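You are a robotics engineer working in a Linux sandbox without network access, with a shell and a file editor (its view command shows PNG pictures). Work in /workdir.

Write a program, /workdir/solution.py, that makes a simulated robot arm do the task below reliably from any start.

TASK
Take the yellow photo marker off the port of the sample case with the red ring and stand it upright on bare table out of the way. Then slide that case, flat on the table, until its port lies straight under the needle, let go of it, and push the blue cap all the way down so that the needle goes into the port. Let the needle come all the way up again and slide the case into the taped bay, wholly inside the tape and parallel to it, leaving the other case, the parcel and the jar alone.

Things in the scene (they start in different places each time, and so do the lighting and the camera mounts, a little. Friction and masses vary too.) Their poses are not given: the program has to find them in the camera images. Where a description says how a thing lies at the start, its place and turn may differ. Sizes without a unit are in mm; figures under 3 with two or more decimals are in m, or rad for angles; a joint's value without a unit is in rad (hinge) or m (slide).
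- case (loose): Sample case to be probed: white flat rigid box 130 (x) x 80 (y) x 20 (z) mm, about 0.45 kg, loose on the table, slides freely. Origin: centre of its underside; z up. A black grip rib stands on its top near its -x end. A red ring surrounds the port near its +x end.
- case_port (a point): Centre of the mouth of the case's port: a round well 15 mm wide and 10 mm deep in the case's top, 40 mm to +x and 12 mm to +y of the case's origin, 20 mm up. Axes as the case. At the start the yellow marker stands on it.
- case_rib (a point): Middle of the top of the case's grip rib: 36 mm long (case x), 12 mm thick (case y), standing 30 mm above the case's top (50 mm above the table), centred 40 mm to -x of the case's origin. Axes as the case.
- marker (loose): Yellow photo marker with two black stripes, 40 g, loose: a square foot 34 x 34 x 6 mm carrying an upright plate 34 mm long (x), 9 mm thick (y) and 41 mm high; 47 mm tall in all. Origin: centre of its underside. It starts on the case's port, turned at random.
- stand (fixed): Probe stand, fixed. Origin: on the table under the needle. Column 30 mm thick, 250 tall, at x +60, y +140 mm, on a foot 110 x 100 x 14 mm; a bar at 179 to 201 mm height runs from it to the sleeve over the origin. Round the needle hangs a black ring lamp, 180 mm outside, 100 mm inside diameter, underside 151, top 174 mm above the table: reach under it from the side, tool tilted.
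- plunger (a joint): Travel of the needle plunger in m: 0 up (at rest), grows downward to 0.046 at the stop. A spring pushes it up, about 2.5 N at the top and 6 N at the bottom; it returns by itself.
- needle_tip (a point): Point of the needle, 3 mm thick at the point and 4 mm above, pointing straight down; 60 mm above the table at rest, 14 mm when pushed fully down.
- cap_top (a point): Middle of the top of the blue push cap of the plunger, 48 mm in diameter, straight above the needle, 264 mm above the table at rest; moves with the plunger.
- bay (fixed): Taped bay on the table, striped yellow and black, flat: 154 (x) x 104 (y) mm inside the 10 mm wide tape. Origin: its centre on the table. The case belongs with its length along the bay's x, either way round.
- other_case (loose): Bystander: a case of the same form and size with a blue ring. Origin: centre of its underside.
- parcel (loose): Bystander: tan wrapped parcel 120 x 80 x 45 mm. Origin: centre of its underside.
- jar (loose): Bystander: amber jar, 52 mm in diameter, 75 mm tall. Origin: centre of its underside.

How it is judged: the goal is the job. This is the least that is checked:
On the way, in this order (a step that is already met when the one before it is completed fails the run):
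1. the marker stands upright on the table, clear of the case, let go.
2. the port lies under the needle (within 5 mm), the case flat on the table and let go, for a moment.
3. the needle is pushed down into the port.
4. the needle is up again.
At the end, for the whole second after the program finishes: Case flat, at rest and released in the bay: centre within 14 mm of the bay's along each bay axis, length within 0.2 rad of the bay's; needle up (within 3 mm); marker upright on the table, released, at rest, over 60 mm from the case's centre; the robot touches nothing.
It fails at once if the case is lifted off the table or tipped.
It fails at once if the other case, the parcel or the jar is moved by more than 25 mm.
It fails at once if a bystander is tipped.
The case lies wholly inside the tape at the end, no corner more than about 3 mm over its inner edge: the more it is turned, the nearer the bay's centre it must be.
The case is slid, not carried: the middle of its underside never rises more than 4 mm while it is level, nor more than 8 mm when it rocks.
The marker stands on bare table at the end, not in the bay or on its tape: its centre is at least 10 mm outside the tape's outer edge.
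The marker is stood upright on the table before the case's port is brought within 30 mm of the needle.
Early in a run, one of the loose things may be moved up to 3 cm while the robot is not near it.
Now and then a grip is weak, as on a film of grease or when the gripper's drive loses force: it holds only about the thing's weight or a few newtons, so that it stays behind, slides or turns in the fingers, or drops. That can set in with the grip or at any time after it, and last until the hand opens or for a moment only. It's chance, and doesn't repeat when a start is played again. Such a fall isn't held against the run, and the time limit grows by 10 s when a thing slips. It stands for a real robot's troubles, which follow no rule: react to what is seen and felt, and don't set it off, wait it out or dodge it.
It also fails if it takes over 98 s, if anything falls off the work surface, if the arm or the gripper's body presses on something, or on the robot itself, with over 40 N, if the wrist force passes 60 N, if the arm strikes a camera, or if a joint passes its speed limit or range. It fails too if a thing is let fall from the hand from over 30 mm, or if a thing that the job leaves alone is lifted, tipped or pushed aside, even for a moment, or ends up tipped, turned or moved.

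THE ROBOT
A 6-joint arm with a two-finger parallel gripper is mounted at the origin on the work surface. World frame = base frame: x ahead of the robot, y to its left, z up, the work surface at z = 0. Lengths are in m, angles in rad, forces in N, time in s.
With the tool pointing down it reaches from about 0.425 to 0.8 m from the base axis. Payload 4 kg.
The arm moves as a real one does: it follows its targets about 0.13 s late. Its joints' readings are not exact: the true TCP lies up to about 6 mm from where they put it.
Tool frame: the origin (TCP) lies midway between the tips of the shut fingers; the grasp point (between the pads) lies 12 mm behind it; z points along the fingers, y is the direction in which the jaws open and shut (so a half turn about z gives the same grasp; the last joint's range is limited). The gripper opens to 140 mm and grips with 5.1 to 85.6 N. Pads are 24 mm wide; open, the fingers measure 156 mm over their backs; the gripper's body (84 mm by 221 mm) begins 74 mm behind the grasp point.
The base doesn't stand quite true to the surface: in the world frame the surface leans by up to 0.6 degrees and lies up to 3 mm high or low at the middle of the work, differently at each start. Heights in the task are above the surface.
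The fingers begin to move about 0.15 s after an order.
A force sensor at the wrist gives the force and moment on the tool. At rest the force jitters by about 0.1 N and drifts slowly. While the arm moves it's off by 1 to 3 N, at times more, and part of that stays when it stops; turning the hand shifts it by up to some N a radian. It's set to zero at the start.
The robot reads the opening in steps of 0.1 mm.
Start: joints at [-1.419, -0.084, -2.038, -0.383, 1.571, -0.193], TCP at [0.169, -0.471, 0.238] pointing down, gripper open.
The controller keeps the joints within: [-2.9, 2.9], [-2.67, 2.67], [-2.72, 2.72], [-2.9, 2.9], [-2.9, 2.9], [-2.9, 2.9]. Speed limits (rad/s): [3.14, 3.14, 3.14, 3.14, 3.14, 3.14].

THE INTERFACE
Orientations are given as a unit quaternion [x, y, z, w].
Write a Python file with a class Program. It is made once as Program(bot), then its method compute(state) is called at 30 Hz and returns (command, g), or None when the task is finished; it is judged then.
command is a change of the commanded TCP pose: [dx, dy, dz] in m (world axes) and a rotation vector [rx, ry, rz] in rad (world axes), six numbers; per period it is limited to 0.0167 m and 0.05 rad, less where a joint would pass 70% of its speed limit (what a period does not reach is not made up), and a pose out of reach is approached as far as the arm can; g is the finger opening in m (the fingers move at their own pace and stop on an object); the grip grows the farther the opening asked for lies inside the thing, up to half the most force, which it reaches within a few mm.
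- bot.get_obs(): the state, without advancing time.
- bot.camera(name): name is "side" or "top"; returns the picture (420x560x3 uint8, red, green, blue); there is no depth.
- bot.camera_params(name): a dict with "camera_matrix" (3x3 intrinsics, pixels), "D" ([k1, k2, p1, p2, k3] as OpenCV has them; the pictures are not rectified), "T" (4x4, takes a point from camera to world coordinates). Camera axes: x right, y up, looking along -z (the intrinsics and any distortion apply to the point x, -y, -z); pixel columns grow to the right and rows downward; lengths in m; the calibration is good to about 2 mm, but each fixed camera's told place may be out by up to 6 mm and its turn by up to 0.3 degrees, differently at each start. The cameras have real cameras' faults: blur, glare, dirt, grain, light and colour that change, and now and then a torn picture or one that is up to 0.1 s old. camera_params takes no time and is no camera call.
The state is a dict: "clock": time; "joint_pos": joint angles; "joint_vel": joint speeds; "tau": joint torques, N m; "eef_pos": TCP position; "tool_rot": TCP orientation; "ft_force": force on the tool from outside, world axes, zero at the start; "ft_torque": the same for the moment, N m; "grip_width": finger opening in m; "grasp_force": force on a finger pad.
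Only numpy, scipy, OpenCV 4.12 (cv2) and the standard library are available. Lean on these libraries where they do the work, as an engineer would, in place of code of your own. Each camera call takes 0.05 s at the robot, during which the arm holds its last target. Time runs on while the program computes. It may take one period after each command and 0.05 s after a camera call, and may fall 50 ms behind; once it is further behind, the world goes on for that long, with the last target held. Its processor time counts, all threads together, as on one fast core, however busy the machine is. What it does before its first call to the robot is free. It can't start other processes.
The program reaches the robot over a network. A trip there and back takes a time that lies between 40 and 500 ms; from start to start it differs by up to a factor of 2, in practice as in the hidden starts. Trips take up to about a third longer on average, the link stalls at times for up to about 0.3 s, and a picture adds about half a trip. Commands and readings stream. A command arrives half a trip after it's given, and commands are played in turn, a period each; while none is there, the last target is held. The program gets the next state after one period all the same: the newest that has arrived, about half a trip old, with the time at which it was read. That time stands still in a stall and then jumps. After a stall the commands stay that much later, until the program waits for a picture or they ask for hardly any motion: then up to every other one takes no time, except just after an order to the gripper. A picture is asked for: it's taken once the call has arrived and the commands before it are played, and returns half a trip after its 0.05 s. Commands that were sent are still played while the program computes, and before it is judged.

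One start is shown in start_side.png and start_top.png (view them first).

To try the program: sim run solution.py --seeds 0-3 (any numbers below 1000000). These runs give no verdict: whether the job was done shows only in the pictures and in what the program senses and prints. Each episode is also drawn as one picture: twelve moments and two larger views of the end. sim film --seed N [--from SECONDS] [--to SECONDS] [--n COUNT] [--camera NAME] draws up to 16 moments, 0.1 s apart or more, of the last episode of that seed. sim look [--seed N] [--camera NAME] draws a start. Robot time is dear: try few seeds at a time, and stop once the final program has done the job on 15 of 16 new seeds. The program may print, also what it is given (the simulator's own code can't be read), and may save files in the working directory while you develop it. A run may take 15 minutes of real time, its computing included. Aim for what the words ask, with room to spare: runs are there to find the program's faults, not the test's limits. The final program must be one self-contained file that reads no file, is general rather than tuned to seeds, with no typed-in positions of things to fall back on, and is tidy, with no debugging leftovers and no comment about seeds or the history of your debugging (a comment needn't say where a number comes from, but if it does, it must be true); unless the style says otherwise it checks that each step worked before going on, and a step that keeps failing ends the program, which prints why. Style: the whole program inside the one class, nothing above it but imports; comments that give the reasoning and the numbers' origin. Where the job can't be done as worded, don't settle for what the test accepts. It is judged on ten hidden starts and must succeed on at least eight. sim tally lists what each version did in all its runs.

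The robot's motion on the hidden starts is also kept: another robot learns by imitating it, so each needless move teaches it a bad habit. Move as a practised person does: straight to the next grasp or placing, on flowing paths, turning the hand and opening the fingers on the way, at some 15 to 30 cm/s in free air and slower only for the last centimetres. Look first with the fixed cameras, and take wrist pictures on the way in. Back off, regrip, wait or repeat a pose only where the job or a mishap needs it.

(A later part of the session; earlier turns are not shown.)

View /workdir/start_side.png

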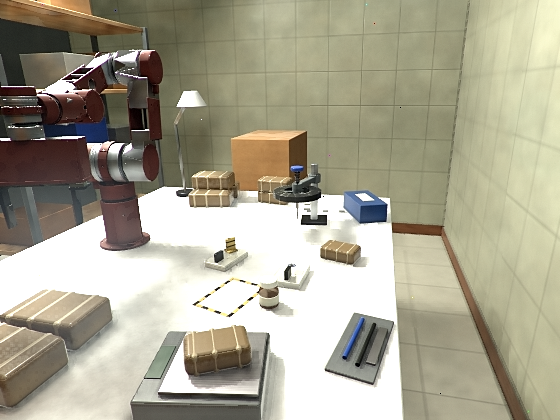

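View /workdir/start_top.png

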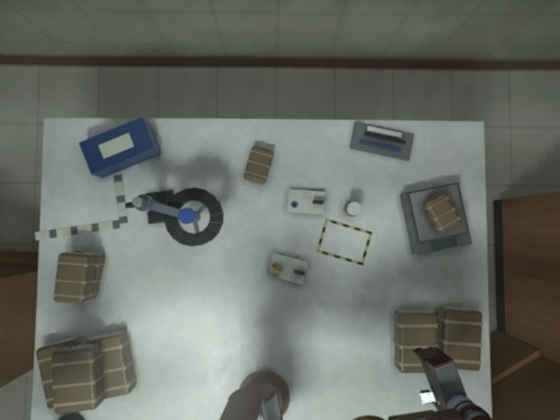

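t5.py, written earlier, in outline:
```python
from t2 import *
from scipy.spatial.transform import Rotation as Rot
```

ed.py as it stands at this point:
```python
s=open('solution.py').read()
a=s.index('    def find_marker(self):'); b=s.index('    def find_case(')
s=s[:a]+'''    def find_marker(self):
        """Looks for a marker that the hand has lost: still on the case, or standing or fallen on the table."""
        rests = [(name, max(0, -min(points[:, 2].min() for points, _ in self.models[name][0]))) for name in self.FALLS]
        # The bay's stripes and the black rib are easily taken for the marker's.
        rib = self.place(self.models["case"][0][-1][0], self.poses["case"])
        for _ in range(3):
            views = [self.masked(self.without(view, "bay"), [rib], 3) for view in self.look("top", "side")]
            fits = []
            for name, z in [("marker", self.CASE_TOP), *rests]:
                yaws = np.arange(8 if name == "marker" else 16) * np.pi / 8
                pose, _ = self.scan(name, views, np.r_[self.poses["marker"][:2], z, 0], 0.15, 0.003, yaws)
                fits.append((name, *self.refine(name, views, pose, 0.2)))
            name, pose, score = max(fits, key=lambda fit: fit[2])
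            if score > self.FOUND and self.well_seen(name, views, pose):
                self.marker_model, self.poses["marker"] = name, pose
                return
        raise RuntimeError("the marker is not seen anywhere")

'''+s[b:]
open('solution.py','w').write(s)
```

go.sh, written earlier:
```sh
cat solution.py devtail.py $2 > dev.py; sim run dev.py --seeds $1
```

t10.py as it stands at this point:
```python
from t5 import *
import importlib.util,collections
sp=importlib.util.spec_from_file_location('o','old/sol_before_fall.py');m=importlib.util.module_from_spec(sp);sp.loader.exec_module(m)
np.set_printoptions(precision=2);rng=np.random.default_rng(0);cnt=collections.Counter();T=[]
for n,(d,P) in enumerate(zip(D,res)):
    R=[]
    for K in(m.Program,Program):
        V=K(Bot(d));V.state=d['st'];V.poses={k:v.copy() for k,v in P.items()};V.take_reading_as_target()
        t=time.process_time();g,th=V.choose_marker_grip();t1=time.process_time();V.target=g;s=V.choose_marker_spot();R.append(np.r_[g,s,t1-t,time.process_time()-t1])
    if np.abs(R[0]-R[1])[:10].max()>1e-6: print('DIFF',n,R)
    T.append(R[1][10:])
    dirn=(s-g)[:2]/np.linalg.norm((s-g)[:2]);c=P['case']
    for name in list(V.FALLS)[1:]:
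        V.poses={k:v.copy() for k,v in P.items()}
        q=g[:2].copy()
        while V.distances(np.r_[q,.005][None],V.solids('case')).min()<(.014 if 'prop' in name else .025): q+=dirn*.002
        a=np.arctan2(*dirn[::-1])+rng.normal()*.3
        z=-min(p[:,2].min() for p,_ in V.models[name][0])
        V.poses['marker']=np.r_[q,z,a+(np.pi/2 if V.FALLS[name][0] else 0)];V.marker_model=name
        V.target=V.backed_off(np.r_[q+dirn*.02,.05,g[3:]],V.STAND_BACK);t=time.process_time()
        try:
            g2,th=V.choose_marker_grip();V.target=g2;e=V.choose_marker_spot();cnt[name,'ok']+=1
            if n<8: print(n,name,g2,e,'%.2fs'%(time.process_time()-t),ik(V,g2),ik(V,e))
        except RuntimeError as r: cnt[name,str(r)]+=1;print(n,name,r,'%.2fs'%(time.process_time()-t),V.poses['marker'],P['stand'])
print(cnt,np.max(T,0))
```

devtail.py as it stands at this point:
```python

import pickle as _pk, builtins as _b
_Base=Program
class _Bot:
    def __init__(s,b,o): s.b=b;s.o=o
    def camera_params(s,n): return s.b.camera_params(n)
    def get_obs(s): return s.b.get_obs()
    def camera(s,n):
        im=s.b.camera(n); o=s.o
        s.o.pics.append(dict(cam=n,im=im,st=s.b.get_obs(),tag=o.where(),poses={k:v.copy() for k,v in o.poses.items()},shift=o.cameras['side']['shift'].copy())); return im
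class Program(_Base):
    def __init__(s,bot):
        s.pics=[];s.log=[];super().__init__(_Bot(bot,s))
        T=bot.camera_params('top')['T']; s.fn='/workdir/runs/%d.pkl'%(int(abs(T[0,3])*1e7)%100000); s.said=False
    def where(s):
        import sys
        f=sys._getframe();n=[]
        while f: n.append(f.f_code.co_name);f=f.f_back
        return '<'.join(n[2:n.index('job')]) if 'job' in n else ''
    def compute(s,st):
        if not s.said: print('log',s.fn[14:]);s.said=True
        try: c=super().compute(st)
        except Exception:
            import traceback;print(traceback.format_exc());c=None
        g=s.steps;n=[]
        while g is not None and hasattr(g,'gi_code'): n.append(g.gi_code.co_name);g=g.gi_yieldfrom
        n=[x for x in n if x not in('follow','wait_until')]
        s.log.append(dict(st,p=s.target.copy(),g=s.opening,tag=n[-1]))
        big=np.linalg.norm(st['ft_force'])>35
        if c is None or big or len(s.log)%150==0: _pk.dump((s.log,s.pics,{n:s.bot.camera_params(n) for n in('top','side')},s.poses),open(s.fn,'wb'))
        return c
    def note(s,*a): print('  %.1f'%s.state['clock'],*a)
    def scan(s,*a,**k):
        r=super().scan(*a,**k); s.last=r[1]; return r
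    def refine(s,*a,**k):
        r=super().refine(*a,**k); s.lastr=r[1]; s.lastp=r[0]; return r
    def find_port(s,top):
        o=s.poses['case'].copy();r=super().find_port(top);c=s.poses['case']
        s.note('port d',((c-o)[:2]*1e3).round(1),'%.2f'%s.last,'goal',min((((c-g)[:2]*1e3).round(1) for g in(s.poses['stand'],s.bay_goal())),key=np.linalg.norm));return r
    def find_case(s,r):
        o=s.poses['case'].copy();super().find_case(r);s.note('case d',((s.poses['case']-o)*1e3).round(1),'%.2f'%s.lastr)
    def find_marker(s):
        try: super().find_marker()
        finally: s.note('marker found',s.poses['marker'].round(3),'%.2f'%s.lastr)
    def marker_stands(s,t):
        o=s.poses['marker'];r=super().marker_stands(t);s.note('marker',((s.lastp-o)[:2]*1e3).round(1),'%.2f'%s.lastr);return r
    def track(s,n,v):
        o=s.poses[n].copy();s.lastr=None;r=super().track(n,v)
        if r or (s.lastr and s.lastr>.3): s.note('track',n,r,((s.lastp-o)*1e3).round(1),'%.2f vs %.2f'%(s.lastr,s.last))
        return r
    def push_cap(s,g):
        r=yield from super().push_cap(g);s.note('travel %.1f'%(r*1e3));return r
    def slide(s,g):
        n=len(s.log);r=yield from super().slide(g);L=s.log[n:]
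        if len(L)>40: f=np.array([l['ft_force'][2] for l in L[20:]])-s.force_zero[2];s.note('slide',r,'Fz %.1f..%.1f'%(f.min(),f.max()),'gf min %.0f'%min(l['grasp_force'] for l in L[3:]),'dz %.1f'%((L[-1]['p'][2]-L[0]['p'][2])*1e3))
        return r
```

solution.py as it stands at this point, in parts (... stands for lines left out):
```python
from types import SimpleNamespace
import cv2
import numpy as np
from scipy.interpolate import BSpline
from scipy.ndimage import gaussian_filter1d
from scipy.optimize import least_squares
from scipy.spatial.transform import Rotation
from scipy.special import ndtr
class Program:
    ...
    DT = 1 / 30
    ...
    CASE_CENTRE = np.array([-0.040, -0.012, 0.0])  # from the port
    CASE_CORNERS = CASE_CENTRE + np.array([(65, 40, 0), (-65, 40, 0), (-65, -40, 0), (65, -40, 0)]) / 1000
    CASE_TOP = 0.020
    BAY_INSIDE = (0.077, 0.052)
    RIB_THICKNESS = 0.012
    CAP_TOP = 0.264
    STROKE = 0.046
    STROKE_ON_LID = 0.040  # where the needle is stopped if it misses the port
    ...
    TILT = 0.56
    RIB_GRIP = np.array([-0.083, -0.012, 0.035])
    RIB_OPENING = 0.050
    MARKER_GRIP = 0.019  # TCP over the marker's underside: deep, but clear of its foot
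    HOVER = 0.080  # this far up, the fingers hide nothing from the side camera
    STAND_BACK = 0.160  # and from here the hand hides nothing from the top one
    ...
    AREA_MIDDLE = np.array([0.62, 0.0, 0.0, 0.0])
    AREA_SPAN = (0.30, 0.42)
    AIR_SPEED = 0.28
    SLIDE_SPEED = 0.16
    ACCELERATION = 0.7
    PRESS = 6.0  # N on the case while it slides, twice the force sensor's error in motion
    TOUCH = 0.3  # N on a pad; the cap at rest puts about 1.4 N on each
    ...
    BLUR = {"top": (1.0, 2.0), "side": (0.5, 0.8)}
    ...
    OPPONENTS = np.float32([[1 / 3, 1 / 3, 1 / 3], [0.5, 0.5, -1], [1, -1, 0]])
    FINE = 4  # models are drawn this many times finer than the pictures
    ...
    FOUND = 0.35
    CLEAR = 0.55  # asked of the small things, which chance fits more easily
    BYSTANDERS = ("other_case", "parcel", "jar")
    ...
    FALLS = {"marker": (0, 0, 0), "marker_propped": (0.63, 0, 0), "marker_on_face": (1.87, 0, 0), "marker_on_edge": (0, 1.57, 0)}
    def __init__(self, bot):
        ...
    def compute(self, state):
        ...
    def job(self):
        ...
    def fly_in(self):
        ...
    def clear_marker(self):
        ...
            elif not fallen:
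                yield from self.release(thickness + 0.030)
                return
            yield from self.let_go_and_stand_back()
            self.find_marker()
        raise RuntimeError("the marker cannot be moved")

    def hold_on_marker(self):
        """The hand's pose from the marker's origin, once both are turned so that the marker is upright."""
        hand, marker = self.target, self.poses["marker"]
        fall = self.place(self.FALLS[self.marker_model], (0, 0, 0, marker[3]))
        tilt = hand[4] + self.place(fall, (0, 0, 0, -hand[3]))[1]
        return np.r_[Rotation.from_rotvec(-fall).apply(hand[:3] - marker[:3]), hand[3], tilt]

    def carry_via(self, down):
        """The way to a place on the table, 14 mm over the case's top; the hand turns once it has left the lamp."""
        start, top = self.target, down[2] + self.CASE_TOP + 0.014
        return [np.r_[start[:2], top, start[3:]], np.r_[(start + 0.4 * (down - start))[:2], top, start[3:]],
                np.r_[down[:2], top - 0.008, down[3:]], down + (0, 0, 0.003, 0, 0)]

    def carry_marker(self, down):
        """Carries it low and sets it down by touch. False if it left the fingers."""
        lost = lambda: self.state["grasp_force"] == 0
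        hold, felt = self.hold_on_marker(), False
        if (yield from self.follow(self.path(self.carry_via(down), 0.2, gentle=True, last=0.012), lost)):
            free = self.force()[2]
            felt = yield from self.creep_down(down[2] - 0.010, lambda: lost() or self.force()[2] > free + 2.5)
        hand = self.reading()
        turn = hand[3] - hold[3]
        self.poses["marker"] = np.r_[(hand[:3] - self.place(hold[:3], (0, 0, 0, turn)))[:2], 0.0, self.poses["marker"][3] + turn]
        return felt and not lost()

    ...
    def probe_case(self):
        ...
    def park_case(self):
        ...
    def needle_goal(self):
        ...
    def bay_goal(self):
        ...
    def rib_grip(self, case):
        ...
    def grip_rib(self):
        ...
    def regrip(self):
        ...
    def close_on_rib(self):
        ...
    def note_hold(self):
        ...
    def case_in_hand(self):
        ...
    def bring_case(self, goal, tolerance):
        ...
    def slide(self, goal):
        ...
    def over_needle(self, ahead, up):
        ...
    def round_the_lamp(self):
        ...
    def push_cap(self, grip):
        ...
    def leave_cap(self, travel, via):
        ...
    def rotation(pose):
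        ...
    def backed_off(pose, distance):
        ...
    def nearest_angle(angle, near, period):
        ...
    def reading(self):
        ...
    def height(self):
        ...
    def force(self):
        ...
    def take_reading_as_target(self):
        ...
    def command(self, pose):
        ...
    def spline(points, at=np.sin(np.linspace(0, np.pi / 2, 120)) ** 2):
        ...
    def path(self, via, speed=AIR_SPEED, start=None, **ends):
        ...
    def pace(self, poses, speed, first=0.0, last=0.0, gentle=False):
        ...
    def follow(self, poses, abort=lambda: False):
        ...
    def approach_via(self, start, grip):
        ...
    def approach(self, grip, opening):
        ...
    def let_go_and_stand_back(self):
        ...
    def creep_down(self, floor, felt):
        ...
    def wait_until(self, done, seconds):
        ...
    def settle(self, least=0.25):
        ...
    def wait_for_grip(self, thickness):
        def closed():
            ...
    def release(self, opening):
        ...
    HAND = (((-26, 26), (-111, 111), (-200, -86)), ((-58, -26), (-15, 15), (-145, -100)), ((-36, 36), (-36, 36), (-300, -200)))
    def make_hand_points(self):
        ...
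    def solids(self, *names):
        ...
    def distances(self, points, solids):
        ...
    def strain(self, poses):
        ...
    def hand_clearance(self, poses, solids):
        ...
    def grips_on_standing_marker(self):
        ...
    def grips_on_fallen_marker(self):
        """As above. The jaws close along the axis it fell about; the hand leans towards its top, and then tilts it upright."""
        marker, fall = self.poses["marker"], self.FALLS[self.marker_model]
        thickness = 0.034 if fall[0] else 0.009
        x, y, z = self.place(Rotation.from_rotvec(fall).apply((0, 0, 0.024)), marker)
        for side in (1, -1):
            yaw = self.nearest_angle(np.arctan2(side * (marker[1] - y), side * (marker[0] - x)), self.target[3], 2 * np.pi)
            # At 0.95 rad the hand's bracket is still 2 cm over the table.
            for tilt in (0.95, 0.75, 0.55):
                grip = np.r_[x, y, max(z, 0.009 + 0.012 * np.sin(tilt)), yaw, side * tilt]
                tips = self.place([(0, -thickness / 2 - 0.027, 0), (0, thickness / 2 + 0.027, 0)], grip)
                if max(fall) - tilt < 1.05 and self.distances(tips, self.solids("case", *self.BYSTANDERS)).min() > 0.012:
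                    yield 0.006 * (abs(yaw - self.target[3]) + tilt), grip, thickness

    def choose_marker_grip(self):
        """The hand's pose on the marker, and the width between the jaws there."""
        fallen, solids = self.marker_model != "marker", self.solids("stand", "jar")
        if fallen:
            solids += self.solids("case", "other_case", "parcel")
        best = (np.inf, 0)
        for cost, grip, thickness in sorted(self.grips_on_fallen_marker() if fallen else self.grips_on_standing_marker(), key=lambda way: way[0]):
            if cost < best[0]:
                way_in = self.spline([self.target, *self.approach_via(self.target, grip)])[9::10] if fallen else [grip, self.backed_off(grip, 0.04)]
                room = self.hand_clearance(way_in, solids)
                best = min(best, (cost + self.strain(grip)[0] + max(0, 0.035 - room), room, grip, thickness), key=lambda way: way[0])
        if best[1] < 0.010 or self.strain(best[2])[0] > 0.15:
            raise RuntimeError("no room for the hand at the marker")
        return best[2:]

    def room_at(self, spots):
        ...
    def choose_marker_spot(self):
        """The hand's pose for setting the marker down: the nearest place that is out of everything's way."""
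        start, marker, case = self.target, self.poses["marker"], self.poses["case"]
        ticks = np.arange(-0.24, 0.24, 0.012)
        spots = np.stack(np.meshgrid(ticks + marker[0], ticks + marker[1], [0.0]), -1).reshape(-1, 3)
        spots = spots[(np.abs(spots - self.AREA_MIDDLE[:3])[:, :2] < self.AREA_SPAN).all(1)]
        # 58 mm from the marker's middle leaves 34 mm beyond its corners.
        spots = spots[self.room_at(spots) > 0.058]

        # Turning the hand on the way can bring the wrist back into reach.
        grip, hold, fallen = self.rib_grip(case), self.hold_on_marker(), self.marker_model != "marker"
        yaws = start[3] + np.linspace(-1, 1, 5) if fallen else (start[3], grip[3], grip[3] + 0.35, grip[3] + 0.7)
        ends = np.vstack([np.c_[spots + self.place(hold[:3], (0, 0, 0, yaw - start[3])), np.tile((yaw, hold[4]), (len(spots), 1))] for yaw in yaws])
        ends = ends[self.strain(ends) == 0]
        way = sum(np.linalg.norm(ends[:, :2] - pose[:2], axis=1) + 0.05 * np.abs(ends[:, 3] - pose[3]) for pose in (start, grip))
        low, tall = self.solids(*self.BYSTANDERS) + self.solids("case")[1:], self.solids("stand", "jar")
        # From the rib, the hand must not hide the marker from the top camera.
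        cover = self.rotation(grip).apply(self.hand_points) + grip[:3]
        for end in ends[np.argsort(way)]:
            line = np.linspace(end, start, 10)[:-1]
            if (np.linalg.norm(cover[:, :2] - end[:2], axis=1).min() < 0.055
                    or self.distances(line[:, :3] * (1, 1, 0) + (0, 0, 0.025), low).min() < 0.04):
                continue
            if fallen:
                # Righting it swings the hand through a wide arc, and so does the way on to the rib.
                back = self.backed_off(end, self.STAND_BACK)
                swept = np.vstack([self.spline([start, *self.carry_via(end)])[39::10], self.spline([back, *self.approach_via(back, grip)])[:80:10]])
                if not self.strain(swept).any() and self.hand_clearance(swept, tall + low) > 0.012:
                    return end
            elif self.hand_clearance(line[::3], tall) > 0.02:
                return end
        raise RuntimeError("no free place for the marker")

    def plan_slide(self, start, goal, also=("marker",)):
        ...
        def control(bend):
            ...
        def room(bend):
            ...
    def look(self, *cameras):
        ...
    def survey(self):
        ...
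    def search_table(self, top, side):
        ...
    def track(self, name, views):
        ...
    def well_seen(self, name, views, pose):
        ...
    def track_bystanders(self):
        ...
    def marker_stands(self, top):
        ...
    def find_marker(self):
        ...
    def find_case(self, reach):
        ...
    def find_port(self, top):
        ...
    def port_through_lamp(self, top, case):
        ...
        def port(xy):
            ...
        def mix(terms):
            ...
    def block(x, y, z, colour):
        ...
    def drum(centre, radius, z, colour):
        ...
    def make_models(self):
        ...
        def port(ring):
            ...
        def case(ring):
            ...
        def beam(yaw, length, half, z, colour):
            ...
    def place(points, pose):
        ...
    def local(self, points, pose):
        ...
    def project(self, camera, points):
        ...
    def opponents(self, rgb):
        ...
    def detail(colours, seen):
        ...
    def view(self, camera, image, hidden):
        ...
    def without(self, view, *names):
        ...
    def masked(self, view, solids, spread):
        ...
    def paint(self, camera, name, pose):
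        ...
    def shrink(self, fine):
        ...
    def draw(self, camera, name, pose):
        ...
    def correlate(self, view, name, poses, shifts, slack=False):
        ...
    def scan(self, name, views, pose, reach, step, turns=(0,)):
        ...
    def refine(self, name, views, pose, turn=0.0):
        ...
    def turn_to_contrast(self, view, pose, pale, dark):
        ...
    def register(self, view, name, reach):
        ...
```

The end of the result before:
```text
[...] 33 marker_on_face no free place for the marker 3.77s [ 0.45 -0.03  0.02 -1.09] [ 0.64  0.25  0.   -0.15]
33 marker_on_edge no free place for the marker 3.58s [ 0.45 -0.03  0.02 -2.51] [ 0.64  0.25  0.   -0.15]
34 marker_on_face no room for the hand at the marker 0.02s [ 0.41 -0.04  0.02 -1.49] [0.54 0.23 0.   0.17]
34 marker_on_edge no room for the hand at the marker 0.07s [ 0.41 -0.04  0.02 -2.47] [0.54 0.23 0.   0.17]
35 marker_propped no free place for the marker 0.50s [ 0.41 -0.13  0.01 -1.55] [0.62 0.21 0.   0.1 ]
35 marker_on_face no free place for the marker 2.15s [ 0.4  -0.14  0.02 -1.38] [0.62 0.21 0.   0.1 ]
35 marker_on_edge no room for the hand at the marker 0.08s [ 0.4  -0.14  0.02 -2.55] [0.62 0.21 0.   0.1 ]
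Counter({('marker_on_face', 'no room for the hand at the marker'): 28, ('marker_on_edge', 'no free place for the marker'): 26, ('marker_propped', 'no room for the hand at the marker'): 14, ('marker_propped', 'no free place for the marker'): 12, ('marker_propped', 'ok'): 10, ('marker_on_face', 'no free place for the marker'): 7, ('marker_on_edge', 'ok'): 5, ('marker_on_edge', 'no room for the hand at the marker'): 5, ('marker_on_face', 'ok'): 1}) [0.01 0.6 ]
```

```bash
cd /workdir && cat > t11.py <<'EOF'
from t5 import *
np.set_printoptions(precision=2);rng=np.random.default_rng(0)
for n,(d,P) in enumerate(zip(D,res)):
    V=Program(Bot(d));V.state=d['st'];V.poses={k:v.copy() for k,v in P.items()};V.take_reading_as_target()
    g,th=V.choose_marker_grip();V.target=g;s=V.choose_marker_spot()
    dirn=(s-g)[:2]/np.linalg.norm((s-g)[:2]);q=g[:2].copy()
    while V.distances(np.r_[q,.005][None],V.solids('case')).min()<.048: q+=dirn*.002
    a=np.arctan2(*-dirn[::-1])+rng.normal()*.3;o=''
    for t in(0,.2,.4,.6,.8,.95):
        p=np.r_[q,.009+.012*np.sin(t),a,t];o+=' | %.2f %3.0f %3.0f'%(V.strain(p)[0],V.hand_clearance([p,V.backed_off(p,.05)],V.solids('stand'))*1e3,V.hand_clearance(p,V.solids('case',*V.BYSTANDERS))*1e3)
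    print('%2d'%n,q,'%.2f'%a,o)
EOF
python3 t11.py
```

```text
 0 [ 0.44 -0.05] 0.47  | 0.00 139  50 | 0.02 164  64 | 0.07 181  78 | 0.05 198  90 | 0.00 216  94 | 0.04 228  96
 1 [ 0.44 -0.04] 0.32  | 0.00 113  57 | 0.03 134  73 | 0.06 149  88 | 0.00 164  97 | 0.08 179 103 | 0.26 190 106
 2 [0.49 0.02] 0.06  | 0.00  21  47 | 0.00  44  59 | 0.00  65  71 | 0.01  83  83 | 0.30  98  88 | 0.53 111  89
 3 [ 0.46 -0.06] -0.08  | 0.00  86  56 | 0.00  95  72 | 0.00 105  87 | 0.01 116  97 | 0.29 127 102 | 0.51 135 105
 4 [ 0.49 -0.03] -0.16  | 0.00  42  67 | 0.00  57  84 | 0.00  74  97 | 0.03  89 106 | 0.32 102 114 | 0.54 113 119
 5 [ 0.45 -0.05] 0.58  | 0.00 158  46 | 0.00 181  57 | 0.06 198  64 | 0.06 215  56 | 0.02 232  47 | 0.00 244  40
 6 [ 0.43 -0.07] 0.85  | 0.00 214  45 | 0.02 236  50 | 0.07 253  55 | 0.09 271  61 | 0.10 288  67 | 0.09 300  67
 7 [0.4  0.01] -0.64  | 0.05  48  78 | 0.12  55  90 | 0.08  65 101 | 0.00  78 110 | 0.21  91 119 | 0.42 100 124
 8 [ 0.43 -0.1 ] -0.11  | 0.00 188  61 | 0.04 197  77 | 0.04 207  93 | 0.00 215 101 | 0.26 225 107 | 0.48 232 111
 9 [ 0.47 -0.07] 0.08  | 0.00 137  67 | 0.00 150  78 | 0.00 163  73 | 0.00 173  68 | 0.23 185  63 | 0.45 194  60
10 [ 0.39 -0.13] 0.28  | 0.02 192  56 | 0.12 213  71 | 0.16 229  86 | 0.14 245  96 | 0.08 261 101 | 0.03 272 105
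11 [0.45 0.  ] 0.01  | 0.00  36  47 | 0.00  60  60 | 0.00  81  73 | 0.01  98  85 | 0.30 114  90 | 0.52 126  92
12 [ 0.48 -0.07] -0.34  | 0.00 126  75 | 0.00 126  83 | 0.00 127  90 | 0.03 131  97 | 0.33 137 103 | 0.55 143 106
13 [ 0.42 -0.03] -0.19  | 0.00  76  58 | 0.08  94  75 | 0.05 111  90 | 0.03 124  98 | 0.32 138 105 | 0.54 149 108
14 [ 0.39 -0.07] -0.49  | 0.07 187  76 | 0.15 186  89 | 0.09 186  99 | 0.03 186 109 | 0.32 188 117 | 0.55 192 122
15 [ 0.41 -0.07] -0.22  | 0.02 107  64 | 0.12 119  81 | 0.08 131  95 | 0.02 141 103 | 0.30 153 110 | 0.53 161 115
16 [ 0.37 -0.06] 0.46  | 0.16 201  54 | 0.25 224  69 | 0.27 241  84 | 0.24 258  95 | 0.21 275 100 | 0.21 288 103
17 [ 0.39 -0.09] 0.86  | 0.06 303  50 | 0.12 333  65 | 0.16 350  79 | 0.18 368  79 | 0.17 385  72 | 0.14 397  68
18 [ 0.5  -0.07] 0.49  | 0.00 121  47 | 0.00 145  59 | 0.00 162  71 | 0.00 179  82 | 0.00 196  87 | 0.13 209  89
19 [ 0.45 -0.03] 0.67  | 0.00 188  45 | 0.00 211  52 | 0.05 228  61 | 0.06 245  69 | 0.04 262  76 | 0.00 275  76
20 [ 0.44 -0.12] 0.91  | 0.00 213  49 | 0.00 243  62 | 0.00 260  76 | 0.00 278  71 | 0.00 295  63 | 0.00 307  58
21 [0.45 0.03] 0.41  | 0.00  65  45 | 0.01  91  49 | 0.03 111  54 | 0.00 128  59 | 0.14 145  65 | 0.34 158  65
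22 [0.45 0.01] 0.14  | 0.00 -12  77 | 0.01  15  89 | 0.01  39 100 | 0.00  60 110 | 0.26  78 118 | 0.49  90 123
23 [0.5  0.02] -0.10  | 0.00   5  50 | 0.00  16  65 | 0.00  31  78 | 0.03  49  91 | 0.32  66  95 | 0.55  79  97
24 [0.42 0.03] 0.14  | 0.00  31  45 | 0.10  57  53 | 0.08  80  63 | 0.00  97  72 | 0.26 114  79 | 0.48 127  79
25 [ 0.42 -0.14] 0.39  | 0.00 162  47 | 0.03 182  60 | 0.08 197  72 | 0.09 213  84 | 0.06 228  89 | 0.03 240  91
26 [ 0.45 -0.04] 0.24  | 0.00  90  56 | 0.00 115  72 | 0.02 133  86 | 0.00 150  96 | 0.16 167 102 | 0.37 180 105
27 [0.41 0.03] -0.18  | 0.04  29  63 | 0.13  50  79 | 0.07  71  94 | 0.03  88 102 | 0.32 103 109 | 0.55 115 114
28 [ 0.37 -0.12] 0.39  | 0.09 253  57 | 0.18 275  74 | 0.23 292  89 | 0.22 309  98 | 0.21 325 104 | 0.21 337 108
29 [ 0.43 -0.01] -0.03  | 0.00   7  48 | 0.08  29  61 | 0.06  51  74 | 0.01  70  86 | 0.30  86  90 | 0.52  98  92
30 [ 0.35 -0.09] 0.06  | 0.20 152  69 | 0.28 171  86 | 0.22 185  98 | 0.09 199 108 | 0.00 214 115 | 0.09 224 120
31 [ 0.39 -0.06] -0.07  | 0.07 183  56 | 0.16 202  72 | 0.12 217  87 | 0.00 231  97 | 0.25 246 103 | 0.46 256 106
32 [ 0.45 -0.01] 0.36  | 0.00  75  63 | 0.02 101  80 | 0.05 120  94 | 0.00 136 103 | 0.11 153 109 | 0.30 166 114
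33 [ 0.43 -0.04] 0.49  | 0.00 203  48 | 0.06 226  62 | 0.10 243  75 | 0.08 260  87 | 0.01 277  91 | 0.01 289  93
34 [ 0.39 -0.05] 0.47  | 0.09 150  55 | 0.18 174  70 | 0.21 190  85 | 0.18 207  95 | 0.13 224 101 | 0.10 236 104
35 [ 0.38 -0.15] 0.51  | 0.04 275  50 | 0.13 296  64 | 0.18 313  78 | 0.21 330  90 | 0.22 347  94 | 0.23 359  96
```

```bash
cd /workdir && cat > ed.py <<'EOF'
s=open('solution.py').read()
def rep(a,b):
    global s
    assert s.count(a)==1,(s.count(a),a)
    s=s.replace(a,b)
a=s.index('    def hold_on_marker('); b=s.index('    def carry_via(')
s=s[:a]+'''    def hold_on_marker(self):
        """The hand's pose from the place where the marker is set down, tilted so as to right a fallen one.

        The marker drops back on its foot from up to 0.75 rad, so the hand need not lean beyond 0.9.
        """
        hand, marker = self.target, self.poses["marker"]
        upright = hand[4] + self.place(self.FALLS[self.marker_model], (0, 0, 0, marker[3] - hand[3]))[1]
        hold = np.r_[hand[:4], np.clip(upright, -0.9, 0.9)]
        hold[:3] = (self.rotation(hold) * self.rotation(hand).inv()).apply(hand[:3] - marker[:3])
        return hold + (0, 0, 0.017 * np.sin(abs(upright - hold[4])), 0, 0)

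'''+s[b:]
rep('''            # At 0.95 rad the hand's bracket is still 2 cm over the table.
            for tilt in (0.95, 0.75, 0.55):
''','''            for tilt in (0.3, 0.55, 0.75):
''')
rep("max(fall) - tilt < 1.05","max(fall) - tilt < 1.35")
rep("yield 0.006 * (abs(yaw - self.target[3]) + tilt), grip","yield 0.006 * abs(yaw - self.target[3]) + 0.01 * abs(tilt - max(fall) / 2), grip")
rep("if not self.strain(swept).any() and","if self.strain(swept).max() < 0.14 and")
rep("self.strain(best[2])[0] > 0.15","self.strain(best[2])[0] > 0.14")
open('solution.py','w').write(s)
EOF
python3 ed.py; sed -i 's/T.append(R\[1\]\[10:\])/T.append(np.r_[R[0][10:],R[1][10:]])/' t10.py; python3 t10.py
```

```text
0 marker_propped [ 0.46 -0.04  0.03  0.47  0.75] [ 0.43 -0.06  0.02  1.47  0.12] 0.32s [-0.68  1.33 -2.52 -2.64  2.24 -1.03] [-0.44  0.38 -2.5  -1.28  1.68 -1.91]
0 marker_on_face no free place for the marker 5.34s [ 0.46 -0.04  0.02 -1.18] [ 0.61  0.18  0.   -0.32]
0 marker_on_edge [ 0.45 -0.06  0.02  0.63  0.3 ] [ 0.41 -0.06  0.03  1.63 -0.9 ] 0.69s [-0.5   0.68 -2.59 -1.83  1.84 -1.11] [ 0.11  0.83 -2.48 -1.66  0.67 -1.48]
1 marker_propped [ 0.46 -0.03  0.03  0.39  0.75] [ 0.64 -0.    0.02  0.89  0.12] 0.13s [-0.63  1.43 -2.48 -2.79  2.19 -0.88] [-0.2   0.76 -1.8  -1.04  1.68 -1.09]
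1 marker_on_face no free place for the marker 3.82s [ 0.46 -0.03  0.02 -1.37] [0.54 0.25 0.   0.26]
1 marker_on_edge no free place for the marker 3.88s [ 0.46 -0.03  0.02 -2.67] [0.54 0.25 0.   0.26]
2 marker_propped no room for the hand at the marker 0.01s [0.52 0.02 0.01 4.97] [ 0.59  0.21  0.   -0.18]
2 marker_on_face [0.49 0.02 0.02 0.15 0.55] [ 0.42  0.01  0.03 -0.35 -0.9 ] 1.19s [-0.29  1.27 -2.41 -2.62  1.8  -0.38] [-0.25  0.71 -1.45  0.31  1.64  0.06]
2 marker_on_edge [ 0.49  0.03  0.02 -0.34  0.55] [ 0.42  0.01  0.03 -0.34 -0.9 ] 0.26s [-0.06  1.24 -2.37 -2.57  1.43  0.24] [-0.25  0.72 -1.44  0.31  1.64  0.06]
3 marker_propped [ 0.48 -0.06  0.03 -0.49  0.3 ] [ 0.42 -0.07  0.02  0.01 -0.33] 0.08s [-0.28  0.79 -2.47 -1.99  1.51  0.2 ] [-0.33  0.36 -2.18 -0.65  1.46 -0.32]
3 marker_on_face [ 0.46 -0.05  0.02 -0.3   0.55] [ 0.42 -0.07  0.03  0.2  -0.9 ] 0.10s [-0.33  1.34 -2.42 -2.74  1.59 -0.03] [-0.21  0.71 -1.46  0.26  1.25 -0.26]
3 marker_on_edge [ 0.46 -0.06  0.02 -0.1   0.55] [ 0.42 -0.07  0.03  0.4  -0.9 ] 0.09s [-0.43  1.34 -2.45 -2.74  1.74 -0.29] [-0.15  0.69 -1.54  0.16  1.15 -0.36]
4 marker_propped [ 0.51 -0.02  0.03  2.45 -0.3 ] [ 0.47 -0.03  0.02  1.45  0.33] 0.12s [-0.15  0.75 -2.37 -1.8   1.42 -2.62] [-0.44  0.43 -2.35 -1.11  1.88 -1.9 ]
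4 marker_on_face [ 0.49 -0.03  0.02 -0.06  0.55] [ 0.47 -0.03  0.03 -1.06 -0.9 ] 1.00s [-0.33  1.28 -2.39 -2.64  1.71 -0.23] [-0.5   0.67 -1.56  0.16  2.    0.37]
4 marker_on_edge [ 0.49 -0.02  0.02 -0.37  0.55] [ 0.47 -0.03  0.03 -0.87 -0.9 ] 0.32s [-0.19  1.26 -2.37 -2.6   1.48  0.16] [-0.45  0.75 -1.41  0.27  1.9   0.27]
5 marker_propped [ 0.47 -0.03  0.03  0.25  0.55] [ 0.43 -0.05  0.02  0.25 -0.08] 0.25s [-0.48  1.19 -2.53 -2.58  1.93 -0.65] [-0.32  0.38 -2.43 -1.17  1.53 -0.56]
5 marker_on_face [ 0.45 -0.04  0.02  0.31  0.55] [ 0.44  0.06  0.03 -0.69 -0.9 ] 1.93s [-0.55  1.27 -2.56 -2.64  1.98 -0.78] [-0.27  0.66 -1.55  0.21  1.9   0.27]
5 marker_on_edge [ 0.45 -0.04  0.02  0.38  0.75] [ 0.43 -0.06  0.02  0.38 -0.82] 0.28s [-0.69  1.51 -2.48 -2.85  2.21 -0.93] [-0.14  0.65 -1.59  0.08  1.2  -0.37]
6 marker_propped no room for the hand at the marker 0.01s [ 0.46 -0.06  0.01 -0.98] [ 0.54  0.27  0.   -0.19]
6 marker_on_face no room for the hand at the marker 0.00s [ 0.45 -0.06  0.02 -0.79] [ 0.54  0.27  0.   -0.19]
6 marker_on_edge no free place for the marker 3.30s [ 0.45 -0.06  0.02 -2.72] [ 0.54  0.27  0.   -0.19]
7 marker_propped [ 0.41 -0.01  0.03 -0.52  0.55] [ 0.55 -0.15  0.02 -0.52 -0.08] 0.17s [-0.12  1.4  -2.55 -2.89  1.37  0.34] [-0.43  0.61 -1.92 -0.89  1.58  0.09]
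7 marker_on_face [ 0.41  0.02  0.02  2.01 -0.75] [0.38 0.01 0.03 1.51 0.9 ] 0.09s [ 0.23  1.11 -2.51 -2.24  0.84 -1.86] [-0.72  0.27 -2.39 -0.43  2.23 -2.47]
7 marker_on_edge no free place for the marker 2.75s [ 0.42 -0.01  0.02  2.32] [ 0.59  0.19  0.   -0.15]
8 marker_propped no room for the hand at the marker 0.01s [ 0.47 -0.09  0.01 -1.2 ] [0.59 0.26 0.   0.24]
8 marker_on_face no free place for the marker 3.25s [ 0.45 -0.09  0.02 -1.44] [0.59 0.26 0.   0.24]
10 marker_on_face no room for the hand at the marker 0.05s [ 0.42 -0.12  0.02 -1.17] [ 0.59  0.18  0.   -0.18]
10 marker_on_edge no room for the hand at the marker 0.07s [ 0.42 -0.12  0.02 -2.73] [ 0.59  0.18  0.   -0.18]
11 marker_propped no room for the hand at the marker 0.01s [0.49 0.   0.01 4.87] [ 0.59  0.17  0.   -0.26]
13 marker_propped no room for the hand at the marker 0.01s [ 0.46 -0.03  0.01  5.03] [ 0.6   0.19  0.   -0.13]
13 marker_on_edge no free place for the marker 3.33s [ 0.45 -0.03  0.02  3.47] [ 0.6   0.19  0.   -0.13]
14 marker_propped no room for the hand at the marker 0.01s [ 0.43 -0.08  0.01  5.  ] [ 0.53  0.3   0.   -0.15]
14 marker_on_face no free place for the marker 1.18s [ 0.41 -0.08  0.02  4.84] [ 0.53  0.3   0.   -0.15]
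14 marker_on_edge no free place for the marker 1.23s [ 0.41 -0.08  0.02  3.11] [ 0.53  0.3   0.   -0.15]
15 marker_on_face no room for the hand at the marker 0.01s [ 0.43 -0.07  0.02  5.15] [ 0.57  0.2   0.   -0.4 ]
15 marker_on_edge no free place for the marker 2.36s [ 0.43 -0.07  0.02  3.73] [ 0.57  0.2   0.   -0.4 ]
16 marker_propped no room for the hand at the marker 0.01s [ 0.4  -0.04  0.01 -0.4 ] [ 0.61  0.17  0.   -0.1 ]
16 marker_on_face no room for the hand at the marker 0.01s [ 0.39 -0.05  0.02 -0.55] [ 0.61  0.17  0.   -0.1 ]
16 marker_on_edge no room for the hand at the marker 0.08s [ 0.39 -0.05  0.02 -2.41] [ 0.61  0.17  0.   -0.1 ]
17 marker_propped no room for the hand at the marker 0.06s [ 0.41 -0.06  0.01 -0.98] [ 0.65  0.26  0.   -0.04]
19 marker_propped no room for the hand at the marker 0.01s [ 0.48 -0.02  0.01 -1.  ] [ 0.59  0.28  0.   -0.15]
20 marker_on_edge no room for the hand at the marker 0.01s [ 0.45 -0.1   0.02 -1.67] [ 0.61  0.17  0.   -0.04]
22 marker_propped no room for the hand at the marker 0.01s [ 0.48  0.02  0.01 -0.76] [0.53 0.15 0.   0.04]
22 marker_on_face no free place for the marker 5.06s [ 0.47  0.02  0.02 -0.84] [0.53 0.15 0.   0.04]
22 marker_on_edge no free place for the marker 6.18s [ 0.47  0.02  0.02 -2.62] [0.53 0.15 0.   0.04]
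23 marker_propped no room for the hand at the marker 0.07s [0.53 0.01 0.01 3.85] [ 0.57  0.22  0.   -0.17]
24 marker_propped no room for the hand at the marker 0.01s [0.45 0.02 0.01 4.89] [0.55 0.17 0.   0.  ]
24 marker_on_face no free place for the marker 4.21s [0.44 0.02 0.02 4.4 ] [0.55 0.17 0.   0.  ]
24 marker_on_edge no free place for the marker 3.16s [0.44 0.02 0.02 3.56] [0.55 0.17 0.   0.  ]
26 marker_propped no room for the hand at the marker 0.01s [ 0.49 -0.02  0.01 -1.09] [0.61 0.16 0.   0.05]
26 marker_on_face no room for the hand at the marker 0.01s [ 0.48 -0.02  0.02 -0.51] [0.61 0.16 0.   0.05]
27 marker_on_face no free place for the marker 2.70s [ 0.43  0.03  0.02 -1.59] [ 0.56  0.19  0.   -0.14]
27 marker_on_edge no free place for the marker 3.05s [ 0.43  0.03  0.02 -3.38] [ 0.56  0.19  0.   -0.14]
28 marker_on_face no room for the hand at the marker 0.05s [ 0.39 -0.11  0.02 -0.86] [ 0.63  0.19  0.   -0.26]
28 marker_on_edge no room for the hand at the marker 0.07s [ 0.39 -0.11  0.02 -2.44] [ 0.63  0.19  0.   -0.26]
29 marker_propped no room for the hand at the marker 0.01s [ 0.46 -0.01  0.01  5.  ] [0.53 0.16 0.   0.09]
29 marker_on_face no free place for the marker 3.31s [ 0.45 -0.01  0.02  4.39] [0.53 0.16 0.   0.09]
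29 marker_on_edge no free place for the marker 2.25s [ 0.45 -0.01  0.02  3.55] [0.53 0.16 0.   0.09]
30 marker_propped no free place for the marker 0.12s [ 0.38 -0.07  0.01 -1.29] [ 0.54  0.2   0.   -0.22]
30 marker_on_face no room for the hand at the marker 0.00s [ 0.37 -0.08  0.02 -0.74] [ 0.54  0.2   0.   -0.22]
30 marker_on_edge no free place for the marker 1.09s [ 0.37 -0.08  0.02 -2.91] [ 0.54  0.2   0.   -0.22]
31 marker_on_face no free place for the marker 2.66s [ 0.42 -0.06  0.02  4.78] [ 0.65  0.21  0.   -0.01]
31 marker_on_edge no free place for the marker 3.00s [ 0.42 -0.06  0.02  3.45] [ 0.65  0.21  0.   -0.01]
34 marker_on_face no free place for the marker 2.19s [ 0.41 -0.04  0.02 -1.49] [0.54 0.23 0.   0.17]
34 marker_on_edge no room for the hand at the marker 0.07s [ 0.41 -0.04  0.02 -2.47] [0.54 0.23 0.   0.17]
35 marker_on_face no free place for the marker 2.01s [ 0.4  -0.14  0.02 -1.38] [0.62 0.21 0.   0.1 ]
35 marker_on_edge no room for the hand at the marker 0.07s [ 0.4  -0.14  0.02 -2.55] [0.62 0.21 0.   0.1 ]
Counter({('marker_propped', 'ok'): 21, ('marker_on_edge', 'ok'): 18, ('marker_on_face', 'ok'): 18, ('marker_propped', 'no room for the hand at the marker'): 14, ('marker_on_edge', 'no free place for the marker'): 12, ('marker_on_face', 'no free place for the marker'): 11, ('marker_on_face', 'no room for the hand at the marker'): 7, ('marker_on_edge', 'no room for the hand at the marker'): 6, ('marker_propped', 'no free place for the marker'): 1}) [0.03 0.47 0.01 0.48]
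```

```bash
cd /workdir && cat > ed.py <<'EOF'
s=open('solution.py').read()
def rep(a,b):
    global s
    assert s.count(a)==1,(s.count(a),a)
    s=s.replace(a,b)
rep('''        x, y, z = self.place(Rotation.from_rotvec(fall).apply((0, 0, 0.024)), marker)
''','''        x, y, _ = self.place(Rotation.from_rotvec(fall).apply((0, 0, 0.025)), marker)
        low = 0.009 + (self.CASE_TOP if self.marker_model == "marker_propped" else 0)
''')
rep("max(z, 0.009 + 0.012 * np.sin(tilt))","low + 0.012 * np.sin(tilt)")
rep("thickness / 2 - 0.027, 0), (0, thickness / 2 + 0.027, 0)], grip)","thickness / 2 - 0.027, 0), (0, thickness / 2 + 0.027, 0)], grip)")
rep("self.BYSTANDERS)).min() > 0.012:\n                    yield","self.BYSTANDERS)).min() > 0.008:\n                    yield")
open('solution.py','w').write(s)
EOF
python3 ed.py
cat > t12.py <<'EOF'
from t5 import *
np.set_printoptions(precision=2);rng=np.random.default_rng(0)
for n,(d,P) in enumerate(zip(D,res)):
    V=Program(Bot(d));V.state=d['st'];V.poses={k:v.copy() for k,v in P.items()};V.take_reading_as_target()
    g,th=V.choose_marker_grip();V.target=g;s=V.choose_marker_spot()
    dirn=(s-g)[:2]/np.linalg.norm((s-g)[:2])
    for name in list(V.FALLS)[1:]:
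        V.poses={k:v.copy() for k,v in P.items()}
        q=g[:2].copy()
        while V.distances(np.r_[q,.005][None],V.solids('case')).min()<(.014 if 'prop' in name else .025): q+=dirn*.002
        a=np.arctan2(*dirn[::-1])+rng.normal()*.3
        if name!='marker_on_face' or n not in(0,1,8,14,22,24,27,29): continue
        z=-min(p[:,2].min() for p,_ in V.models[name][0])
        V.poses['marker']=np.r_[q,z,a+(np.pi/2 if V.FALLS[name][0] else 0)];V.marker_model=name
        V.target=V.backed_off(np.r_[q+dirn*.02,.05,g[3:]],V.STAND_BACK)
        g2,th=V.choose_marker_grip();V.target=g2;S=[];st=V.strain
        def f(p):
            if len(p)==17: S.append(p)
            return st(p)
        V.strain=f
        try: V.choose_marker_spot()
        except RuntimeError: pass
        print(n,g2,len(S))
        for p in S[:60:25]: print('  ',p[8],'\n   ',st(p),'\n   ',np.array([V.hand_clearance(x,V.solids('stand','case',*V.BYSTANDERS))*1e3 for x in p]).astype(int))
EOF
python3 t12.py
```

```text
0 [ 0.44 -0.05  0.02  0.39  0.75] 1749
   [ 0.43 -0.05  0.03  0.39 -0.9 ] 
    [0.1  0.15 0.15 0.   0.   0.   0.   0.   0.   0.   0.   0.   0.   0.   0.   0.   0.  ] 
    [125 126 118  98  71  19   2   8   8 -45 -21  17  81 146 131 119 107]
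   [ 0.42 -0.03  0.03  1.39 -0.9 ] 
    [0.11 0.18 0.15 0.   0.   0.   0.   0.   0.   0.   0.   0.   0.   0.   0.   0.   0.  ] 
    [124 120 106  92  85  14  -9  -4   1 -45 -35   4  45 107 128 115 105]
   [ 0.39 -0.07  0.03  0.89 -0.9 ] 
    [0.12 0.19 0.19 0.   0.   0.   0.   0.   0.   0.   0.   0.   0.   0.   0.   0.   0.  ] 
    [128 129 120  98  71  44  15   5   2 -17 -19  42  96 145 130 118 106]
1 [ 0.44 -0.04  0.02  0.2   0.55] 1496
   [ 0.43 -0.05  0.03  1.2  -0.9 ] 
    [0.14 0.17 0.09 0.   0.   0.   0.   0.   0.   0.   0.   0.   0.   0.   0.   0.   0.  ] 
    [131 128 112  91  73  44  10   0  -1 -20  -9  49 117 148 130 111  90]
   [ 0.41 -0.02  0.03  1.2  -0.9 ] 
    [0.14 0.18 0.11 0.   0.   0.   0.   0.   0.   0.   0.   0.   0.   0.   0.   0.   0.  ] 
    [132 128 112  92  77  34   1 -18 -18 -17 -20  35 105 149 129 112  90]
   [ 0.41 -0.01  0.03  0.2  -0.9 ] 
    [0.14 0.18 0.13 0.   0.   0.   0.   0.   0.   0.04 0.   0.   0.   0.   0.   0.   0.  ] 
    [133 128 113  87  51  26  21  22  21  22  24  38  89 147 132 111  90]
8 [ 0.43 -0.1   0.02  0.13  0.55] 1131
   [ 0.4  -0.1   0.03  1.13 -0.9 ] 
    [0.15 0.18 0.11 0.   0.   0.   0.   0.   0.   0.   0.   0.   0.   0.   0.   0.   0.  ] 
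    [114 114 104  91  78  75  57  48  46  19  46 122 171 148 130 117 103]
   [ 0.38 -0.09  0.03  1.13 -0.9 ] 
    [0.16 0.2  0.15 0.   0.   0.   0.   0.   0.   0.   0.   0.   0.   0.   0.   0.   0.  ] 
    [115 117 106  92  78  75  57  49  46  18  45 121 171 148 130 117 104]
   [ 0.41 -0.04  0.03  0.63 -0.9 ] 
    [0.15 0.18 0.12 0.   0.   0.   0.   0.   0.   0.   0.   0.   0.   0.   0.   0.   0.  ] 
    [114 113 105  92  80  73  48  34  32   6  22  73 153 149 129 115 103]
14 [ 0.39 -0.08  0.02  0.12  0.75] 495
   [ 0.36 -0.09  0.03  0.12 -0.9 ] 
    [0.12 0.22 0.32 0.12 0.   0.   0.   0.   0.   0.   0.   0.   0.   0.   0.   0.   0.  ] 
    [114 117 113  97  71  44  25  16  13 145 149 158 155 146 132 117  99]
   [ 0.33 -0.09  0.03  0.62 -0.9 ] 
    [0.13 0.25 0.35 0.17 0.   0.   0.   0.   0.   0.   0.   0.   0.   0.   0.   0.   0.  ] 
    [115 118 111  94  70  45  32  27  26  59  77 130 159 146 130 118 101]
   [ 0.36 -0.03  0.03  0.12 -0.9 ] 
    [0.11 0.21 0.32 0.14 0.   0.   0.   0.   0.   0.   0.   0.   0.   0.   0.   0.   0.  ] 
    [113 117 113  99  72  47  31  25  23  96 101 123 161 146 129 117 100]
22 [0.46 0.   0.02 0.73 0.75] 1714
   [ 0.44  0.02  0.03  0.73 -0.9 ] 
    [0.13 0.15 0.11 0.   0.   0.   0.   0.   0.   0.   0.   0.   0.   0.   0.   0.   0.  ] 
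    [105  95  75  41 -11 -66 -91 -86 -85 -56 -55 -19   8  38  91 114  93]
   [ 0.41 -0.01  0.03  1.73 -0.9 ] 
    [0.15 0.16 0.09 0.   0.   0.   0.   0.   0.   0.   0.   0.   0.   0.   0.   0.   0.  ] 
    [109 109  97  63  -3 -70 -61 -57 -55 -22 -28 -14  -2  30  81 115  96]
   [ 0.41  0.03  0.03  1.23 -0.9 ] 
    [0.14 0.17 0.12 0.   0.   0.   0.   0.   0.   0.   0.   0.   0.   0.   0.   0.   0.  ] 
    [107 100  83  49  -7 -66 -91 -86 -85 -50 -50 -18  -1  29  80 115  95]
24 [ 0.42  0.03  0.02 -0.31  0.55] 1105
   [ 0.4   0.03  0.03  0.69 -0.9 ] 
    [0.1  0.17 0.18 0.   0.   0.   0.   0.   0.   0.   0.   0.   0.   0.   0.   0.   0.  ] 
    [ 29  30  31  26   3 -57 -84 -78 -78 -81 -85 -18  19  74 129 117 106]
   [ 0.39  0.05  0.03  0.19 -0.9 ] 
    [0.1  0.17 0.19 0.   0.   0.   0.   0.   0.   0.   0.   0.   0.   0.   0.   0.   0.  ] 
    [ 28  28  23   9 -21 -59 -82 -74 -74 -62 -74 -18  18  68 128 118 106]
   [ 0.36  0.03  0.03  0.19 -0.9 ] 
    [0.11 0.19 0.23 0.   0.   0.   0.   0.   0.   0.   0.   0.   0.   0.   0.   0.   0.  ] 
    [ 32  34  34  25  -1 -37 -56 -48 -48 -85 -80 -20  20  78 132 119 107]
27 [ 0.41  0.03  0.02 -0.02  0.55] 1074
   [ 0.39  0.03  0.03  0.98 -0.9 ] 
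    [0.15 0.23 0.23 0.   0.   0.   0.   0.   0.   0.   0.   0.   0.   0.   0.   0.   0.  ] 
    [ 88  89  90  82  43 -20 -66 -80 -80 -70 -57 -11  34  92 130 117 106]
   [ 0.39  0.06  0.03  0.48 -0.9 ] 
    [0.14 0.22 0.22 0.   0.   0.   0.   0.   0.   0.   0.   0.   0.   0.   0.   0.   0.  ] 
    [ 85  82  73  54  16 -45 -88 -89 -89 -87 -77 -21  22  81 130 117 106]
   [ 0.39  0.08  0.03 -0.02 -0.9 ] 
    [0.14 0.21 0.22 0.   0.   0.   0.   0.   0.   0.   0.   0.   0.   0.   0.   0.   0.  ] 
    [ 84  76  59  28 -16 -65 -86 -84 -85 -49 -61  -3  18  74 131 118 106]
29 [ 0.43 -0.01  0.02 -0.32  0.55] 873
   [ 0.4   0.01  0.03  0.68 -0.9 ] 
    [0.09 0.17 0.18 0.   0.   0.   0.   0.   0.   0.   0.   0.   0.   0.   0.   0.   0.  ] 
    [ 18  20  21  17  -1 -50 -85 -88 -88 -84 -81 -19  20  78 130 117 106]
   [ 0.36 -0.01  0.03 -0.32 -0.9 ] 
    [0.1  0.19 0.22 0.   0.   0.   0.   0.   0.   0.   0.   0.   0.   0.   0.   0.   0.  ] 
    [ 20  22  21  16   9  12  14  14  14  42  38  31  41  85 135 120 102]
   [ 0.35 -0.    0.03  0.68 -0.9 ] 
    [0.1  0.2  0.25 0.01 0.   0.   0.   0.   0.   0.   0.   0.   0.   0.   0.   0.   0.  ] 
    [ 23  32  43  48  32 -13 -52 -70 -70 -53 -43  -1  38  93 131 118 106]
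```

```bash
cd /workdir && cat > ed.py <<'EOF'
s=open('solution.py').read()
a=s.index('    def carry_via('); b=s.index('    def carry_marker(')
s=s[:a]+'''    def carry_via(self, down):
        """The way to a place on the table, 14 mm over the case's top. The hand tilts early, and turns once it has left the lamp."""
        via = self.target + (down - self.target) * [(0, 0, 1, 0, 0.35), (0.4, 0.4, 1, 0, 0.6), (1, 1, 1, 1, 1), (1, 1, 1, 1, 1)]
        via[:, 2] += (self.CASE_TOP + 0.014, self.CASE_TOP + 0.014, self.CASE_TOP + 0.006, 0.003)
        return via

'''+s[b:]
open('solution.py','w').write(s)
EOF
python3 ed.py;python3 t10.py | grep -e 'no ' -e DIFF -e Counter
```

```text
10 marker_propped no free place for the marker 0.67s [ 0.43 -0.12  0.01 -1.41] [ 0.59  0.18  0.   -0.18]
10 marker_on_face no room for the hand at the marker 0.05s [ 0.42 -0.12  0.02 -1.17] [ 0.59  0.18  0.   -0.18]
10 marker_on_edge no room for the hand at the marker 0.07s [ 0.42 -0.12  0.02 -2.73] [ 0.59  0.18  0.   -0.18]
14 marker_propped no free place for the marker 0.26s [ 0.43 -0.08  0.01  5.  ] [ 0.53  0.3   0.   -0.15]
14 marker_on_face no free place for the marker 1.30s [ 0.41 -0.08  0.02  4.84] [ 0.53  0.3   0.   -0.15]
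16 marker_propped no free place for the marker 1.18s [ 0.4  -0.04  0.01 -0.4 ] [ 0.61  0.17  0.   -0.1 ]
16 marker_on_face no room for the hand at the marker 0.00s [ 0.39 -0.05  0.02 -0.55] [ 0.61  0.17  0.   -0.1 ]
16 marker_on_edge no room for the hand at the marker 0.06s [ 0.39 -0.05  0.02 -2.41] [ 0.61  0.17  0.   -0.1 ]
17 marker_propped no room for the hand at the marker 0.08s [ 0.41 -0.06  0.01 -0.98] [ 0.65  0.26  0.   -0.04]
23 marker_propped no room for the hand at the marker 0.07s [0.53 0.01 0.01 3.85] [ 0.57  0.22  0.   -0.17]
24 marker_on_face no free place for the marker 13.20s [0.44 0.02 0.02 4.4 ] [0.55 0.17 0.   0.  ]
24 marker_on_edge no free place for the marker 8.01s [0.44 0.02 0.02 3.56] [0.55 0.17 0.   0.  ]
26 marker_on_face no room for the hand at the marker 0.00s [ 0.48 -0.02  0.02 -0.51] [0.61 0.16 0.   0.05]
27 marker_propped no free place for the marker 2.86s [ 0.44  0.03  0.01 -1.67] [ 0.56  0.19  0.   -0.14]
28 marker_propped no free place for the marker 0.33s [ 0.4  -0.1   0.01 -1.43] [ 0.63  0.19  0.   -0.26]
28 marker_on_face no room for the hand at the marker 0.04s [ 0.39 -0.11  0.02 -0.86] [ 0.63  0.19  0.   -0.26]
28 marker_on_edge no room for the hand at the marker 0.06s [ 0.39 -0.11  0.02 -2.44] [ 0.63  0.19  0.   -0.26]
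29 marker_propped no free place for the marker 1.90s [ 0.46 -0.01  0.01  5.  ] [0.53 0.16 0.   0.09]
29 marker_on_face no free place for the marker 8.97s [ 0.45 -0.01  0.02  4.39] [0.53 0.16 0.   0.09]
30 marker_propped no room for the hand at the marker 0.05s [ 0.38 -0.07  0.01 -1.29] [ 0.54  0.2   0.   -0.22]
30 marker_on_face no room for the hand at the marker 0.04s [ 0.37 -0.08  0.02 -0.74] [ 0.54  0.2   0.   -0.22]
30 marker_on_edge no free place for the marker 1.25s [ 0.37 -0.08  0.02 -2.91] [ 0.54  0.2   0.   -0.22]
31 marker_propped no free place for the marker 1.54s [ 0.43 -0.06  0.01  4.49] [ 0.65  0.21  0.   -0.01]
31 marker_on_edge no free place for the marker 3.31s [ 0.42 -0.06  0.02  3.45] [ 0.65  0.21  0.   -0.01]
34 marker_propped no free place for the marker 0.45s [ 0.42 -0.04  0.01 -1.21] [0.54 0.23 0.   0.17]
34 marker_on_edge no room for the hand at the marker 0.07s [ 0.41 -0.04  0.02 -2.47] [0.54 0.23 0.   0.17]
35 marker_propped no free place for the marker 0.62s [ 0.41 -0.13  0.01 -1.55] [0.62 0.21 0.   0.1 ]
Counter({('marker_on_edge', 'ok'): 29, ('marker_on_face', 'ok'): 28, ('marker_propped', 'ok'): 24, ('marker_propped', 'no free place for the marker'): 9, ('marker_on_face', 'no room for the hand at the marker'): 5, ('marker_on_edge', 'no room for the hand at the marker'): 4, ('marker_on_face', 'no free place for the marker'): 3, ('marker_propped', 'no room for the hand at the marker'): 3, ('marker_on_edge', 'no free place for the marker'): 3}) [0.03 0.48 0.01 0.48]
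```

```bash
cd /workdir && (echo "FAULTS=('drop',);DROP=(1,5,8,11,14)"; cat inj.py) > i3.py && mv runs/* old/ ; sed -i "s/s.note('marker found',s.poses/s.note('marker found',s.marker_model,s.poses/" devtail.py && bash go.sh 21-23 i3.py
```

```text
seed 21: ran (22.81 s, 1.54 s of it while the program computed)
  peaks : {'wrist_N': 3.61, 'joint_speed': 0.7}
    log 18946.pkl
      4.5 track case False [-2.8  0.   0.  77.2] 0.41 vs 0.42
      INJ drop at step 5 6.1333
    The marker is not held; looking for it.
      8.3 marker found marker_propped [0.49  0.028 0.01  5.116] 0.50
    The marker is not held; looking for it.
      13.4 marker found marker_on_face [0.465 0.01  0.018 4.73 ] 0.47
    The marker is not held; looking for it.
      21.2 marker found marker_on_edge [ 0.448 -0.022  0.017  1.457] 0.51
    Stopped: no room for the hand at the marker
seed 22: ran (25.33 s, 0.51 s of it while the program computed)
  peaks : {'wrist_N': 8.98, 'joint_speed': 0.7}
    log 40370.pkl
      INJ drop at step 1 5.9917
    The marker is not held; looking for it.
      8.5 marker found marker [0.516 0.032 0.02  0.86 ] 0.46
      16.0 port d [0.2 0.2] 0.93 goal [ -10.3 -122.8]
      16.0 track other_case False [-42.3 -28.5   0.   -6.5] 0.42 vs 0.42
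      16.0 marker [-3.5 -3.3] 0.56
      17.5 slide True Fz 2.4..7.4 gf min 42 dz -0.2
      17.7 port d [-0.4 -0.3] 0.56 goal [-0.5 -0.5]
    Stopped: the plunger's stop is not felt
seed 23: ran (32.51 s, 0.59 s of it while the program computed)
  peaks : {'wrist_N': 26.4, 'joint_speed': 0.46}
    log 59602.pkl
      INJ drop at step 8 5.9083
    The marker is not held; looking for it.
      8.2 marker found marker [0.518 0.012 0.    1.07 ] 0.56
      15.4 port d [ 3.2 -1.6] 0.93 goal [-104.7   73.3]
      15.4 marker [ 3.2 -3.8] 0.81
      17.4 slide True Fz 1.4..7.1 gf min 43 dz -1.4
      17.7 port d [ 0.1 -0.2] 0.81 goal [-0.2  0.7]
      22.6 travel 47.2
      28.6 slide True Fz -1.8..8.6 gf min 16 dz -3.1
      28.8 port d [1. 7.] 0.89 goal [0.9 9.5]
      29.6 port d [ 0.8 -0.2] 0.91 goal [ 0.9 -0.1]
      31.1 case d [-2.2  0.3  0.   7.6] 0.56
    Done.
3 run
```

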